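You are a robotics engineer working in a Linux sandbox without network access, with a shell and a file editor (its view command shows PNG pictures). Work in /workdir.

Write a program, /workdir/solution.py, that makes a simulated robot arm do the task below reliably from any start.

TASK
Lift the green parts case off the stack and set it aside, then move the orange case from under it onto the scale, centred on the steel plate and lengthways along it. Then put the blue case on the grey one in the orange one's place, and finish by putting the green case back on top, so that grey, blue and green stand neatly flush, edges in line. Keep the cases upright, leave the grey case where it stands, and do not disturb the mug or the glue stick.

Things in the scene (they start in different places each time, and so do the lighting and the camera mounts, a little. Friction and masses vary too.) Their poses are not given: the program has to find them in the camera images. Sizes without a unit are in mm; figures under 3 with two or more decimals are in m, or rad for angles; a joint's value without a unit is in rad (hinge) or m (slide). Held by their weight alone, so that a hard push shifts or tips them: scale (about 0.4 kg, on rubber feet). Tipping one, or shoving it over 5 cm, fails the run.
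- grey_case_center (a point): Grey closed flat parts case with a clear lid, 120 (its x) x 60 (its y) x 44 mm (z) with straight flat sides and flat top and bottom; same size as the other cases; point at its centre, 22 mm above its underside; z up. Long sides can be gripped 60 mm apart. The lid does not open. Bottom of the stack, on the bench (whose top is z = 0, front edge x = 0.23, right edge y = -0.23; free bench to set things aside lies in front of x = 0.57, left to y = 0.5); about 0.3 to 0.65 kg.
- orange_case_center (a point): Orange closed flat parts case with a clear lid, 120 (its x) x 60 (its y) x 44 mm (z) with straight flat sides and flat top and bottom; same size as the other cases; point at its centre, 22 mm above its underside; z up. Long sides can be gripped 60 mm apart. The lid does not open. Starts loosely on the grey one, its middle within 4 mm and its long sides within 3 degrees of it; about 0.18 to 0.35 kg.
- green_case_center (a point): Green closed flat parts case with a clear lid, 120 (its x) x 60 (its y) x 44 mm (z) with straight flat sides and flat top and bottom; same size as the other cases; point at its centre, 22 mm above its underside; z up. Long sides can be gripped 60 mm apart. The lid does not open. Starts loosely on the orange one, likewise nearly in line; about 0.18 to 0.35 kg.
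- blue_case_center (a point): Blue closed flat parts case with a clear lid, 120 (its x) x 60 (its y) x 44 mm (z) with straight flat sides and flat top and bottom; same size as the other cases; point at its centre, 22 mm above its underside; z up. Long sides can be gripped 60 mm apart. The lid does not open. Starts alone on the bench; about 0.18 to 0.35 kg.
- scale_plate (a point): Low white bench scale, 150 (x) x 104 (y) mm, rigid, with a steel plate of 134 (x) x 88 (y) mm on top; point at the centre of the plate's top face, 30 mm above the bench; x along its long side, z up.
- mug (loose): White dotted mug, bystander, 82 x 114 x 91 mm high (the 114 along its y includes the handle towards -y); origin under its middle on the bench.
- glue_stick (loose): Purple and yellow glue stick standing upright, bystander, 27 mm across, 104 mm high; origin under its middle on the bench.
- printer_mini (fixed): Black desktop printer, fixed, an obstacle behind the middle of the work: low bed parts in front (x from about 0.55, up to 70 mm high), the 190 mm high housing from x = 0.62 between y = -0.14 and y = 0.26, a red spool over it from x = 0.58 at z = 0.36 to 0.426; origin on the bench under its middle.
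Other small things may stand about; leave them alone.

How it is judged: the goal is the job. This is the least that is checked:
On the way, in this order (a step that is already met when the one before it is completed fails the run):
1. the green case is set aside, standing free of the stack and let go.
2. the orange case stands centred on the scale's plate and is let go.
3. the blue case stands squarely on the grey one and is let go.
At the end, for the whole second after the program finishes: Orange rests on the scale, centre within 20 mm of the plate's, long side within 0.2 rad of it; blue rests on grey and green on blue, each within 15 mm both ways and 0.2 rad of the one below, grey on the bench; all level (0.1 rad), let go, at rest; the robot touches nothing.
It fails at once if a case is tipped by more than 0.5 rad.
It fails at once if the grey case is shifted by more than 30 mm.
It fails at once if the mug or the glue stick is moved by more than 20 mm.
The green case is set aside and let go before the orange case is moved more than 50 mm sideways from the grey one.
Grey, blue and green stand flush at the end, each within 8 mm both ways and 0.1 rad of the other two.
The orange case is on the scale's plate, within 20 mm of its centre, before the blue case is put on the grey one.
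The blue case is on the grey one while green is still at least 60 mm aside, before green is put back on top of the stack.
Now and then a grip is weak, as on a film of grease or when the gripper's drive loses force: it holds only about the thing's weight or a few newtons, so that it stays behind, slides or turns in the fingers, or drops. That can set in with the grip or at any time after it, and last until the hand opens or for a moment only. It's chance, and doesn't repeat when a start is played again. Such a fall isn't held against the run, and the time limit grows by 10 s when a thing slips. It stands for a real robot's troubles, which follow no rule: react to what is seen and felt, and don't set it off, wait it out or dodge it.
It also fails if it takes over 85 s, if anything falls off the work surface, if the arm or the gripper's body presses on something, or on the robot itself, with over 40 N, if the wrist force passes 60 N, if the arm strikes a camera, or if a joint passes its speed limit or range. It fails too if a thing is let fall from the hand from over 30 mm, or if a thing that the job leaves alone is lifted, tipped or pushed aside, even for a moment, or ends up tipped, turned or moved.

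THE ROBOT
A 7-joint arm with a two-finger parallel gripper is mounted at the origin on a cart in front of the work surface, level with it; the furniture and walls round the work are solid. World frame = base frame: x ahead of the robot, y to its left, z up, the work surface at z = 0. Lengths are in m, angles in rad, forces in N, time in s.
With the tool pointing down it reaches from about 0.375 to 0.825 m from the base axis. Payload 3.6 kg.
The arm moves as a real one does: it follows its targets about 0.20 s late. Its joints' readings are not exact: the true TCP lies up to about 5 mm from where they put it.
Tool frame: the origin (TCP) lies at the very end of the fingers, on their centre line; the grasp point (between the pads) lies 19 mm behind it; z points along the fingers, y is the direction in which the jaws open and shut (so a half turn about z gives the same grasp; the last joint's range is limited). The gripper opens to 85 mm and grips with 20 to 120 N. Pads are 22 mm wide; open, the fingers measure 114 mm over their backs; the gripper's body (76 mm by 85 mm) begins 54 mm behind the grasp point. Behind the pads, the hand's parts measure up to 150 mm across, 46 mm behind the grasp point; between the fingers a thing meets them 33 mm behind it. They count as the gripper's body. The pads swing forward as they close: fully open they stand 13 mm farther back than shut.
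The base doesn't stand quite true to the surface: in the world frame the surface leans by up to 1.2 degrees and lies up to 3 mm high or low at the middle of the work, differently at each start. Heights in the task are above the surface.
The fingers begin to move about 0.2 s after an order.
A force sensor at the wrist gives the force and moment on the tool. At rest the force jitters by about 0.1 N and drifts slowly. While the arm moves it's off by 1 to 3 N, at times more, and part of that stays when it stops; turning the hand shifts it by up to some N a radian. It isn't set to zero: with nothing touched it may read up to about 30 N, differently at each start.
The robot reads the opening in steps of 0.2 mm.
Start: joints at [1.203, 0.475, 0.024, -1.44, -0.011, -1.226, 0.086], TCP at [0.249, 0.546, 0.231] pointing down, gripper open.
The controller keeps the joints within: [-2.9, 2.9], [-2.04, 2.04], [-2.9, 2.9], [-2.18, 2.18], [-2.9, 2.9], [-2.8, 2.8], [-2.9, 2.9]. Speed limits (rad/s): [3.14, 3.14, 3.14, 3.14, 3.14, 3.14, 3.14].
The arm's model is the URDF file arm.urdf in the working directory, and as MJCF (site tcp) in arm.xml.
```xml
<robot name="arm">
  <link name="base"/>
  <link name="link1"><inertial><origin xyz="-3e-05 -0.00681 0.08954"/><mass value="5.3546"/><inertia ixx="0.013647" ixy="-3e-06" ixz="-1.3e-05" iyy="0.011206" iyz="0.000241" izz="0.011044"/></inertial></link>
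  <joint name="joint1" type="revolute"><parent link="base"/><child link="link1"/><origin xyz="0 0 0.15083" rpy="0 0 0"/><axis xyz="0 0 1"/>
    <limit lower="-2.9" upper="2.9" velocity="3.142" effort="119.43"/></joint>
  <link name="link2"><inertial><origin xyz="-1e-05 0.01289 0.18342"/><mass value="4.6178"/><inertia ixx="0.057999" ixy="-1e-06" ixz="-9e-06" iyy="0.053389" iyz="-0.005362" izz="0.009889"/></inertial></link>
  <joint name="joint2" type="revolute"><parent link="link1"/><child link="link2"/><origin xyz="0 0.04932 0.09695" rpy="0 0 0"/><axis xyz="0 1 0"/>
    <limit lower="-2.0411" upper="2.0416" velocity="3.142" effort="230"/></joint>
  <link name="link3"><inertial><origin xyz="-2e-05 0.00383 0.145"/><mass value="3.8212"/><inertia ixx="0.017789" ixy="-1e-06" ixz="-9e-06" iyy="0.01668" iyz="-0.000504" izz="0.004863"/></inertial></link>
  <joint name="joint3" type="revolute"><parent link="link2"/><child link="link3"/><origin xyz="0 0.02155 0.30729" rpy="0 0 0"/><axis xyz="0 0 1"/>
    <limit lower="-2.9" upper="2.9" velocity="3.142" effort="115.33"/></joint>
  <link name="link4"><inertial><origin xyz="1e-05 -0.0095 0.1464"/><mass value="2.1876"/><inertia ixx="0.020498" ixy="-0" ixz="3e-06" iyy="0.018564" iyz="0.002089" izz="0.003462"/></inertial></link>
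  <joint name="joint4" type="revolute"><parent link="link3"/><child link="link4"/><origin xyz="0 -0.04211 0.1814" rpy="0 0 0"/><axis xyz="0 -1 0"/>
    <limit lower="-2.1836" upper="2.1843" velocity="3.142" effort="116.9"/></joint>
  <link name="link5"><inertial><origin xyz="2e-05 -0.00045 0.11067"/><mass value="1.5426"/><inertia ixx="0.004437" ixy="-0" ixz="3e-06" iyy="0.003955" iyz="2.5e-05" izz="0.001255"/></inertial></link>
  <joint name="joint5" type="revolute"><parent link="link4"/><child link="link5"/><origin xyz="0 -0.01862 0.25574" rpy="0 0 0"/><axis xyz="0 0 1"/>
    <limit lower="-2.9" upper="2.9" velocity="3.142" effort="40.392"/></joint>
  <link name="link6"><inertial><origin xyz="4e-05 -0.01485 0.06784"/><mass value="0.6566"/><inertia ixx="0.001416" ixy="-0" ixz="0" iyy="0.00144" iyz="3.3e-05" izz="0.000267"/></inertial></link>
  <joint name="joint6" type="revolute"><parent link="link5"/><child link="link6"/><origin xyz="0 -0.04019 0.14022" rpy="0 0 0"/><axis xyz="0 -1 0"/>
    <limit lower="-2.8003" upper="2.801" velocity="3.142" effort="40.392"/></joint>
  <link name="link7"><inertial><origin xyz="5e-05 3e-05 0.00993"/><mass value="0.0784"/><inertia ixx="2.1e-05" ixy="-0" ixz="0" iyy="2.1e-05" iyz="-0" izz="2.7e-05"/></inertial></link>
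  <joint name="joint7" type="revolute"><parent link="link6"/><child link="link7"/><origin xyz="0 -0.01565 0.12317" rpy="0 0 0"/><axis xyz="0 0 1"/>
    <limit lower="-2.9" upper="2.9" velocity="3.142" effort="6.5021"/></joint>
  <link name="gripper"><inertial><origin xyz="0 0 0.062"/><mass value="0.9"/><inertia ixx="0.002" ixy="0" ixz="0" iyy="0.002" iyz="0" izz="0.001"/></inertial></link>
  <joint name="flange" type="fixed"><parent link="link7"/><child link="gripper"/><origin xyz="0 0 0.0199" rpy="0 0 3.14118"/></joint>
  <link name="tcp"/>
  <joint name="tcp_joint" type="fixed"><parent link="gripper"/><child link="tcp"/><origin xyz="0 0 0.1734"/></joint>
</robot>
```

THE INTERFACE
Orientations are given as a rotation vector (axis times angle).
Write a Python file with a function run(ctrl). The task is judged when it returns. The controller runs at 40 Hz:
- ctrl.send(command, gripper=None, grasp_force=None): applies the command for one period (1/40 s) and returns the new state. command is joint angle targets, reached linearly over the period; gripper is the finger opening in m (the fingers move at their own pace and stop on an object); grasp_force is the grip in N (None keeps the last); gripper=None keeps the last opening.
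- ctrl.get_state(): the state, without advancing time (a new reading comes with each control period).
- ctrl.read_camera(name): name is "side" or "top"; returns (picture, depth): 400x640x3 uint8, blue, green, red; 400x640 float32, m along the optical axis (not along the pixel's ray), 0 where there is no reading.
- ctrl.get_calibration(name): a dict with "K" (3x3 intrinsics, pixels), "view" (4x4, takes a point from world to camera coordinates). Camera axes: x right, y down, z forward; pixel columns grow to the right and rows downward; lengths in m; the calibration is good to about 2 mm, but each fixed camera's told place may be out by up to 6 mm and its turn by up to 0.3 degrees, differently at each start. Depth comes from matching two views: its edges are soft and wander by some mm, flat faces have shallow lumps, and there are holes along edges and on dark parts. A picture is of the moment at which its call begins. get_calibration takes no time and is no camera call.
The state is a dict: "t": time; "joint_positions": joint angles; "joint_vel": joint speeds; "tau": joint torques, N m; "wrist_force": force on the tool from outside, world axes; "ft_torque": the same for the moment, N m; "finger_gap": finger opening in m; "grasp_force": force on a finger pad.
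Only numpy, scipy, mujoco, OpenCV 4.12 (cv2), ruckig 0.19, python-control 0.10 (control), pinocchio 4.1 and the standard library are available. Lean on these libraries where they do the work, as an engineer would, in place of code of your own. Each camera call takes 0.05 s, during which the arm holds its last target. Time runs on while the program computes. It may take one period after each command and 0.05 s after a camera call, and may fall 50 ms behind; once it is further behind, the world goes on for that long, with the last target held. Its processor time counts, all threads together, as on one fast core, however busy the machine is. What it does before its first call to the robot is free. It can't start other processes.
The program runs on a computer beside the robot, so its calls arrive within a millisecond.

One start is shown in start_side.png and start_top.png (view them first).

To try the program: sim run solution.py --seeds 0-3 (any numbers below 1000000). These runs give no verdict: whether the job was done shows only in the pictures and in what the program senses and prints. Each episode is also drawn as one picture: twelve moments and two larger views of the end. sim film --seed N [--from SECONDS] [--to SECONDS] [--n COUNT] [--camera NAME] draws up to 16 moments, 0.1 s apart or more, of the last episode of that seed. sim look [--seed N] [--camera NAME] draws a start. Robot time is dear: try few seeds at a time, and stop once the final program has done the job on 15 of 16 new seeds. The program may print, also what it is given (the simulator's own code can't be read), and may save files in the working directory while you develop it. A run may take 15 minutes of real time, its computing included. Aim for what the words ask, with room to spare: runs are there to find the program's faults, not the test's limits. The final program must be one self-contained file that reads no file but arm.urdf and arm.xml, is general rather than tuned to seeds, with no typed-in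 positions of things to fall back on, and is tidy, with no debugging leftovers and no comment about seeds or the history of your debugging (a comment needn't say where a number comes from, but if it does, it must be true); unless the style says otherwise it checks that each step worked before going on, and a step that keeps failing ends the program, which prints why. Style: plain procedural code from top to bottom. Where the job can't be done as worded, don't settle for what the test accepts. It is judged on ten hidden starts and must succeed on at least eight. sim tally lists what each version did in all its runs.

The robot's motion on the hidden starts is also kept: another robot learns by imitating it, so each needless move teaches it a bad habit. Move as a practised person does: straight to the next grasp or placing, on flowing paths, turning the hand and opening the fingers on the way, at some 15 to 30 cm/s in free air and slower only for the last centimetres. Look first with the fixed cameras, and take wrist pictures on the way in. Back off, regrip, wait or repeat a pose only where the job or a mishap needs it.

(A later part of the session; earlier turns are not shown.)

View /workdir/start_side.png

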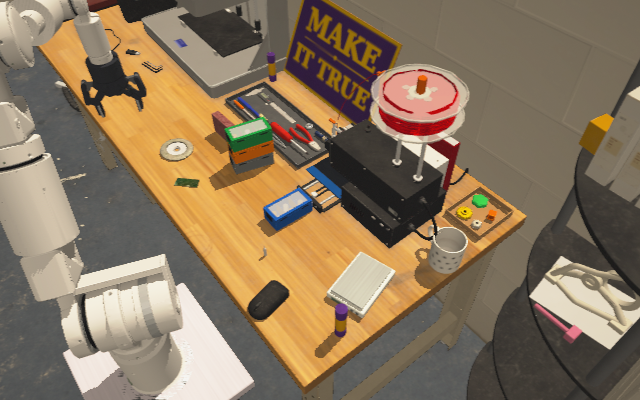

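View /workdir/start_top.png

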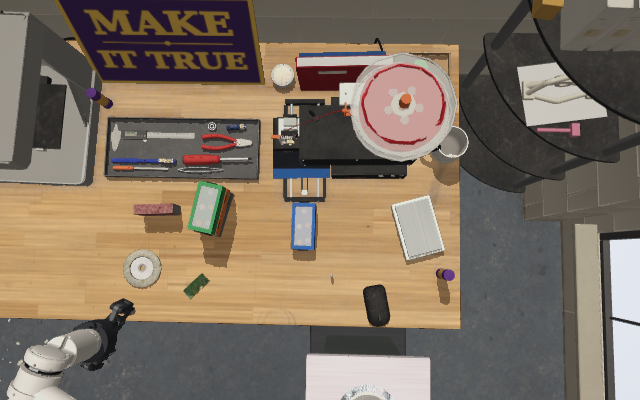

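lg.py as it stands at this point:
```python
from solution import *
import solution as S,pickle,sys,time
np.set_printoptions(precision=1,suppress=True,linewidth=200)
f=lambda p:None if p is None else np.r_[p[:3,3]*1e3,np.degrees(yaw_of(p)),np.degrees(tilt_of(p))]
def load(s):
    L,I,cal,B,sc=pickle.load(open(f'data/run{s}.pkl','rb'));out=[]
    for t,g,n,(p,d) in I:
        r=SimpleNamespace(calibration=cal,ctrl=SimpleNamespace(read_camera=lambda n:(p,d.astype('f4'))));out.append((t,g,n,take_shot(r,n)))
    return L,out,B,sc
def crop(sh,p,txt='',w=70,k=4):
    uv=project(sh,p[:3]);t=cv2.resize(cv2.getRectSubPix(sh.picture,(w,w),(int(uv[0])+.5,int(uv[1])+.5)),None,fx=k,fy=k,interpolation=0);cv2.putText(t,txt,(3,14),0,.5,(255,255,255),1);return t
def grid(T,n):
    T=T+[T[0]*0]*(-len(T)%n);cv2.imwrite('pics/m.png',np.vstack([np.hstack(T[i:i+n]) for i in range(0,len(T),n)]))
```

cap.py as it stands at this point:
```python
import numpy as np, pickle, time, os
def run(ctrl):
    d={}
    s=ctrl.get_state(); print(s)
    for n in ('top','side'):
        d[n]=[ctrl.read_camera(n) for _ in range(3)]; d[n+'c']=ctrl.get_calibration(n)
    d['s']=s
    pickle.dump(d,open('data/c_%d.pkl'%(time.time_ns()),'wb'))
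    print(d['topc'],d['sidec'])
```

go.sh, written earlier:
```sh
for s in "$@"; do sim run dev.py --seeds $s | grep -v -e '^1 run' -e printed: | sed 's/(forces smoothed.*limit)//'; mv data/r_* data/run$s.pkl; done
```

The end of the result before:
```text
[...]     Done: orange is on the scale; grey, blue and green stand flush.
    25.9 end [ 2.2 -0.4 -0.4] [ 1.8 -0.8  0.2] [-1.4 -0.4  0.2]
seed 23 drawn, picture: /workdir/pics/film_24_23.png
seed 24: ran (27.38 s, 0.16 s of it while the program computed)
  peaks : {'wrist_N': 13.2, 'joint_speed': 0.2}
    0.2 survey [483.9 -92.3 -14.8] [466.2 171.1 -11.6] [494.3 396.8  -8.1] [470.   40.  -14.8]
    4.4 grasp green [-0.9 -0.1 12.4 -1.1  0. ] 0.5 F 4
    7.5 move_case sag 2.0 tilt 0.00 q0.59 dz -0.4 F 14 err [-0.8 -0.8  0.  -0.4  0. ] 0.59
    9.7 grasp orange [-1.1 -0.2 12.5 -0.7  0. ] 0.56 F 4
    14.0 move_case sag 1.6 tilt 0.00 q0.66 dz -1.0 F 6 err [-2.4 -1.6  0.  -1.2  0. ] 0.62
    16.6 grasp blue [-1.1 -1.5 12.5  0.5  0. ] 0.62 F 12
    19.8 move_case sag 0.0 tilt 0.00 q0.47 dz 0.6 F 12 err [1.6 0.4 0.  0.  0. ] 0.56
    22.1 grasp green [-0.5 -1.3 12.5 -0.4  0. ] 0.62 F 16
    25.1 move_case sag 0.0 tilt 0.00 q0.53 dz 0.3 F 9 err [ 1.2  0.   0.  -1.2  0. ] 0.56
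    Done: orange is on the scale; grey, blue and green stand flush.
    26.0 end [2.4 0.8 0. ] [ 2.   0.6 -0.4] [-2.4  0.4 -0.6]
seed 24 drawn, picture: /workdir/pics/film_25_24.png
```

```bash
cd /workdir; cat > t6.py <<'E'
from lg import *
L,I,B,sc=load(sys.argv[1]);t=np.array([x[2]['t'] for x in L]);T=[]
for i,(tt,g,n,sh) in enumerate(I):
    if n=='side' and I[i-1][2]!='top':
        p=(np.linalg.inv(B)@tcp_pose(L[abs(t-tt).argmin()][2]['joint_positions']))[:3,3];T.append(crop(sh,p+[0,0,.02],f'{tt:.1f} {g}',70,4))
grid(T,6)
E
python t6.py 22
echo '{"drop":[[2,0.75]]}' > cfg.json; bash go.sh 30
echo '{"drop":[[1,0.35],[4,0.6]]}' > cfg.json; bash go.sh 31
echo '{"drop":[[4,0.9]]}' > cfg.json; bash go.sh 32; echo '{}' > cfg.json
```

View /workdir/pics/m.png

```text
seed 30: ran (13.94 s, 0.22 s of it while the program computed)
  peaks : {'wrist_N': 13.52, 'joint_speed': 0.2}
    0.2 survey [468.1 157.1   7.2] [523.6 401.8  -4.8] [ 538.7 -147.6    3.6] [470.   20.    7.2]
    3.5 grasp green [-0.1 -0.1 12.4 -0.4  0. ] 0.56 F 8
    6.4 move_case sag 0.0 tilt 0.00 q0.53 dz 0.0 F 13 err [ 0.8  0.4  0.  -0.4  0. ] 0.59
    8.7 grasp orange [-0.3 -0.6 12.5 -0.4  0. ] 0.5 F 13
    The orange case slipped out of the fingers.
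    12.4 clear_view
    Stopped: the orange case is nowhere to be seen standing upright.
    12.6 end [ 85.4 235.6 -11.6] [ -14.3 -136.1   -0.2] [-49.7 305.8   3.6]
seed 30 drawn, picture: /workdir/pics/film_26_30.png
seed 31: ran (33.4 s, 0.28 s of it while the program computed)
  peaks : {'wrist_N': 9.79, 'joint_speed': 0.22}
    0.2 survey [479.1 173.2 -11.2] [517.8 378.1  -7.2] [488.4 -98.7  -8.8] [380.  300.  -11.2]
    3.6 grasp green [-0.6 -0.3 12.5  0.3  0. ] 0.62 F 10
    The green case slipped out of the fingers.
    5.2 find_again [465.5 193.6 110.  -11.6   0. ]
    5.2 move_case   F 10 err [104.6 -87.7  88.   -0.4   0. ] 1.0
    6.9 grasp green [-1.  -0.4 12.5  0.9  0. ] 0.62 F 4
    9.9 move_case sag 1.2 tilt 0.00 q0.66 dz 0.1 F 10 err [-0.4  0.   0.   0.   0. ] 0.66
    12.2 grasp orange [-0.4 -0.3 12.5 -0.8  0. ] 0.69 F 2
    15.5 move_case sag 0.0 tilt 0.00 q0.53 dz 0.4 F 9 err [1.6 1.2 0.  0.4 0. ] 0.56
    18.9 grasp blue [-1.1 -1.5 12.4 -0.8  0. ] 0.75 F 3
    The blue case slipped out of the fingers.
    20.8 find_again [508.  284.6  22.   -9.6   0. ]
    20.8 move_case   F 7 err [  9.1 116.8 -44.    1.2   0. ] 1.0
    22.7 grasp blue [-0.5 -0.7 12.4 -0.1  0. ] 0.66 F 2
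    25.5 move_case sag 0.2 tilt 0.00 q0.66 dz 0.2 F 10 err [0.8 0.4 0.  0.4 0. ] 0.66
    27.9 grasp green [-1.5 -0.4 12.5 -0.1  0. ] 0.66 F 5
    31.1 move_case sag 0.0 tilt 0.00 q0.66 dz -0.2 F 10 err [ 0.4  0.   0.  -0.4  0. ] 0.62
    Done: orange is on the scale; grey, blue and green stand flush.
    31.9 end [ 1.8  0.8 -0.2] [ 0.7  0.3 -0.3] [1.8 1.  0. ]
seed 31 drawn, picture: /workdir/pics/film_27_31.png
seed 32: ran (10.05 s, 0.12 s of it while the program computed)
  peaks : {'wrist_N': 34.63, 'joint_speed': 0.25}
    0.2 survey [488.9 399.8  -6.8] [487.2 190.6   1.6] [ 538.2 -104.4    7.6] [370.  310.   -6.8]
    The hand met something on its way to the green case.
    3.1 find_again [488.1 400.6 110.   -7.2   0. ]
    3.1 move_case   F 41 err [106.5 104.   88.   -0.4   0. ] 0.81
    The hand met something on its way to the green case.
    4.5 find_again [487.2 401.5 110.   -7.2   0. ]
    4.5 move_case   F 42 err [105.5 104.7  88.   -0.4   0. ] 0.84
    The hand met something on its way to the green case.
    5.9 find_again [486.  402.5 110.   -8.    0. ]
    5.9 move_case   F 39 err [104.2 105.6  88.   -1.2   0. ] 0.84
    The hand met something on its way to the green case.
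    7.3 find_again [483.9 403.8 110.  -10.4   0. ]
    7.3 move_case   F 38 err [102.  106.7  88.   -3.6   0. ] 0.81
    The hand met something on its way to the green case.
    8.8 find_again [484.2 403.8 110.  -10.    0. ]
    8.8 move_case   F 42 err [102.2 106.6  88.   -3.2   0. ] 0.81
    Stopped: setting green aside failed 5 times.
    8.8 end [  23.2 -207.9    8.4] [-5.1  3.3 -3.2] [ 18.2 506.3 -14.5]
seed 32 drawn, picture: /workdir/pics/film_28_32.png
```

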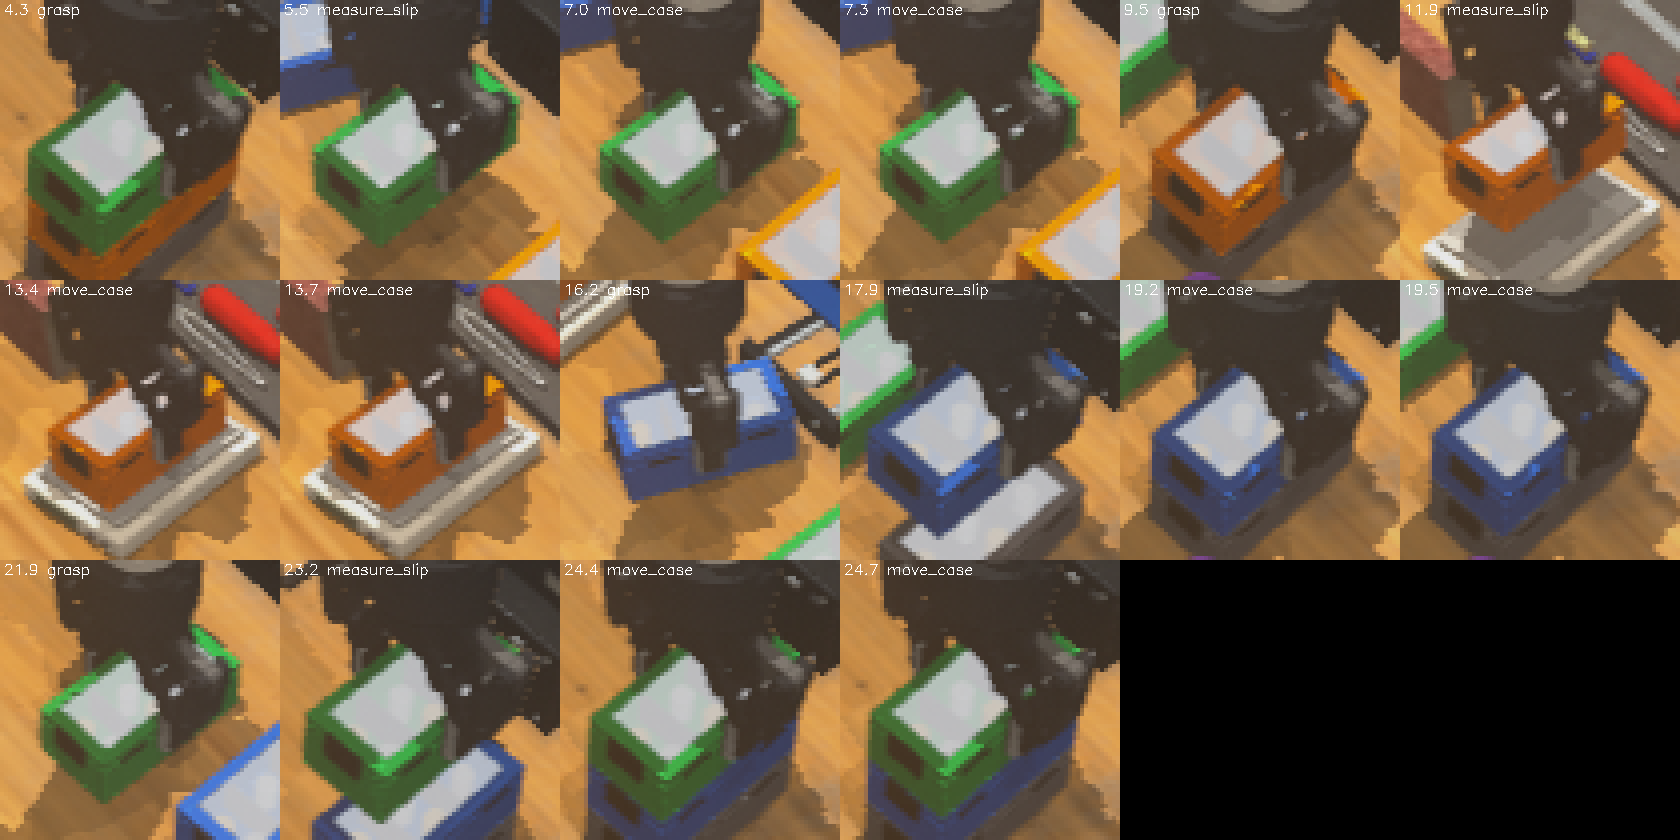

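```bash
cd /workdir; cat > t7.py <<'E'
from lg import *
np.set_printoptions(precision=2)
L,I,B,sc=load(32)
for g,x,s in L:
    if 2.2<s['t']<2.8 or 3.7<s['t']<4.1:print(round(s['t'],2),x[:3]*1e3,(np.linalg.inv(B)@tcp_pose(s['joint_positions']))[:3,3]*1e3,s['wrist_force']-L[0][2]['wrist_force'],s['ft_torque']-L[70][2]['ft_torque'],s['finger_gap'])
print(B*1e3)
T=[crop(sh,sc.poses['green'][:,3],f'{t:.1f}',100,4) for t,g,n,sh in I[:4]]
L,I,B,sc=load(30)
T+=[crop(sh,np.array([.5,-.05,.04]),f'{t:.1f}',200,2) for t,g,n,sh in I[-4:]]
grid(T,4)
E
python t7.py; sim run cap.py --seeds 32 >/dev/null; mv data/c_* data/s32.pkl; sed 's/range(12)/(32,)/' p1.py > p2.py; python p2.py; sim film --seed 30 --from 9.2 --to 10.8 --n 8
```

View /workdir/pics/m.png

```text
2.23 [488.85 399.82 121.21] [487.96 404.12 146.46] [-0.18  0.19  0.52] [ 0.   -0.01  0.02] 0.085004
2.25 [488.85 399.82 118.8 ] [488.58 403.77 143.24] [0.4  0.27 0.24] [ 0.01 -0.01  0.02] 0.085004
2.27 [488.85 399.82 116.51] [488.77 403.23 139.95] [-0.56 -0.07 -0.74] [-0.01  0.01  0.02] 0.085004
2.3 [488.85 399.82 114.34] [488.88 402.77 136.72] [-0.69  0.29 -0.21] [-0.01  0.02  0.02] 0.085004
2.33 [488.85 399.82 112.31] [488.93 402.39 133.58] [-1.27  0.63 -0.25] [-0.01  0.01  0.02] 0.085004
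2.35 [488.85 399.82 110.39] [488.95 402.08 130.56] [ 0.23  0.82 -0.12] [-0.01  0.02  0.02] 0.085004
2.38 [488.85 399.82 108.6 ] [488.94 401.83 127.67] [-0.38  0.68 -0.15] [-0.01  0.02  0.03] 0.085004
2.4 [488.85 399.82 106.92] [488.92 401.62 124.91] [-0.44 -0.01  0.2 ] [-0.01  0.02  0.01] 0.085004
2.42 [488.85 399.82 105.38] [488.89 401.45 122.29] [-0.69  0.11 -0.43] [0.   0.02 0.02] 0.085004
2.45 [488.85 399.82 103.96] [488.85 401.31 119.81] [-0.51  0.27 -0.57] [-0.01  0.01  0.02] 0.085004
2.48 [488.85 399.82 102.67] [488.71 400.6  117.73] [-0.42  6.08 21.75] [-0.63  0.16 -0.02] 0.085004
2.5 [488.71 400.6  122.98] [488.8  399.42 117.19] [-9.03 -1.53 33.12] [-1.63  1.61 -0.32] 0.085004
2.52 [488.71 400.6  127.48] [488.91 399.93 117.09] [-9.63  0.35 39.81] [-1.72  1.88 -0.39] 0.085004
2.55 [488.71 400.6  131.23] [488.73 400.49 117.13] [-6.2  -0.59 35.75] [-1.74  1.08 -0.18] 0.085004
2.58 [488.71 400.6  134.23] [488.53 401.   117.3 ] [-0.61 -0.95 28.73] [-1.57  0.17  0.01] 0.085004
2.6 [488.71 400.6  136.48] [488.18 401.2  117.52] [ 2.57 -3.01 17.42] [-1.39 -0.64  0.2 ] 0.085004
2.62 [488.71 400.6  137.98] [487.69 401.59 117.87] [0.37 0.48 6.01] [-0.4  -0.26  0.12] 0.085004
2.65 [488.71 400.6  138.73] [487.37 401.91 118.24] [-0.27  3.97 -2.06] [ 0.28 -0.03  0.01] 0.085004
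2.67 [488.71 400.6  138.73] [487.06 400.67 119.24] [ 0.43 -0.68 -0.92] [-0.08 -0.05  0.02] 0.085004
2.7 [488.71 400.6  138.73] [486.79 399.37 120.85] [-0.99  0.41 -0.88] [0.01 0.03 0.01] 0.085004
2.73 [488.71 400.6  138.73] [486.73 398.09 122.9 ] [-0.73  0.01 -0.74] [0.01 0.05 0.02] 0.085004
2.75 [488.71 400.6  138.73] [487.35 397.4  125.01] [-1.08 -0.78 -0.37] [-0.01  0.03  0.01] 0.085004
2.77 [488.71 400.6  138.73] [488.03 397.21 127.07] [ 0.72 -1.2   0.05] [-0.07 -0.06  0.02] 0.085004
3.73 [488.12 400.63 116.15] [490.8  401.27 138.78] [-0.91  0.04  0.39] [-0.01  0.02  0.02] 0.08437199999999999
3.75 [488.12 400.63 114.03] [490.42 401.12 135.87] [-0.86 -0.07 -0.3 ] [-0.01  0.02  0.02] 0.08484599999999999
3.77 [488.12 400.63 112.03] [490.04 400.99 132.95] [-0.77 -0.37  0.2 ] [-0.02  0.02  0.01] 0.085004
3.8 [488.12 400.63 110.15] [489.67 400.9  130.08] [-0.76  0.07  0.41] [-0.01  0.02  0.02] 0.085004
3.83 [488.12 400.63 108.39] [489.33 400.86 127.29] [-1.   -0.46  0.59] [-0.    0.01  0.01] 0.085004
3.85 [488.12 400.63 106.75] [489.04 400.86 124.59] [ 0.    0.08 -0.35] [-0.01  0.03  0.03] 0.085004
3.88 [488.12 400.63 105.23] [488.82 400.87 122.02] [-0.48  0.11 -0.21] [-0.01  0.02  0.01] 0.085004
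3.9 [488.12 400.63 103.84] [488.64 400.9  119.56] [-0.15  0.21 -0.05] [0.   0.01 0.02] 0.085004
3.92 [488.12 400.63 102.57] [488.5  400.25 117.61] [-8.75 -3.35 25.58] [-1.5   0.99  0.01] 0.085004
3.95 [488.5  400.25 122.86] [488.77 399.91 117.18] [-8.85 -1.65 34.21] [-1.57  1.55 -0.28] 0.085004
3.98 [488.5  400.25 127.36] [488.87 400.54 117.09] [-10.61  -0.73  40.31] [-1.93  2.03 -0.42] 0.085004
4.0 [488.5  400.25 131.11] [488.67 400.76 117.11] [-6.81 -2.56 35.25] [-2.1   1.2  -0.21] 0.085004
4.03 [488.5  400.25 134.11] [488.52 400.65 117.23] [-2.68 -2.21 26.67] [-1.44  0.54 -0.1 ] 0.085004
4.05 [488.5  400.25 136.36] [488.04 401.08 117.46] [ 2.01 -4.18 18.63] [-1.74 -0.44  0.15] 0.085004
4.08 [488.5  400.25 137.86] [487.79 401.15 117.87] [ 1.84 -1.35  5.66] [-0.42 -0.35  0.11] 0.085004
[[ 999.99   -0.01   -5.3     0.  ]
 [  -0.01  999.99   -3.54    0.  ]
 [   5.3     3.54  999.98   -2.74]
 [   0.      0.      0.   1000.  ]]
32 plane [5.9 4.5 6.9] [ 8.1  3.3 -6. ] edges [-4.5 -4.5  5.5] [-4.  -4.5  1. ]
    g [485.9 397.3  -6.8  49.5  21.5  64.1] side-top [ 3.4  2.5 -0.2] [50.5 21.8 81.3]
    b [485.2 189.    1.3  49.6  21.7  74.9] side-top [ 2.9 -0.6  0.3] [50.2 21.8 82.6]
picture: /workdir/pics/part_0_30.png
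```

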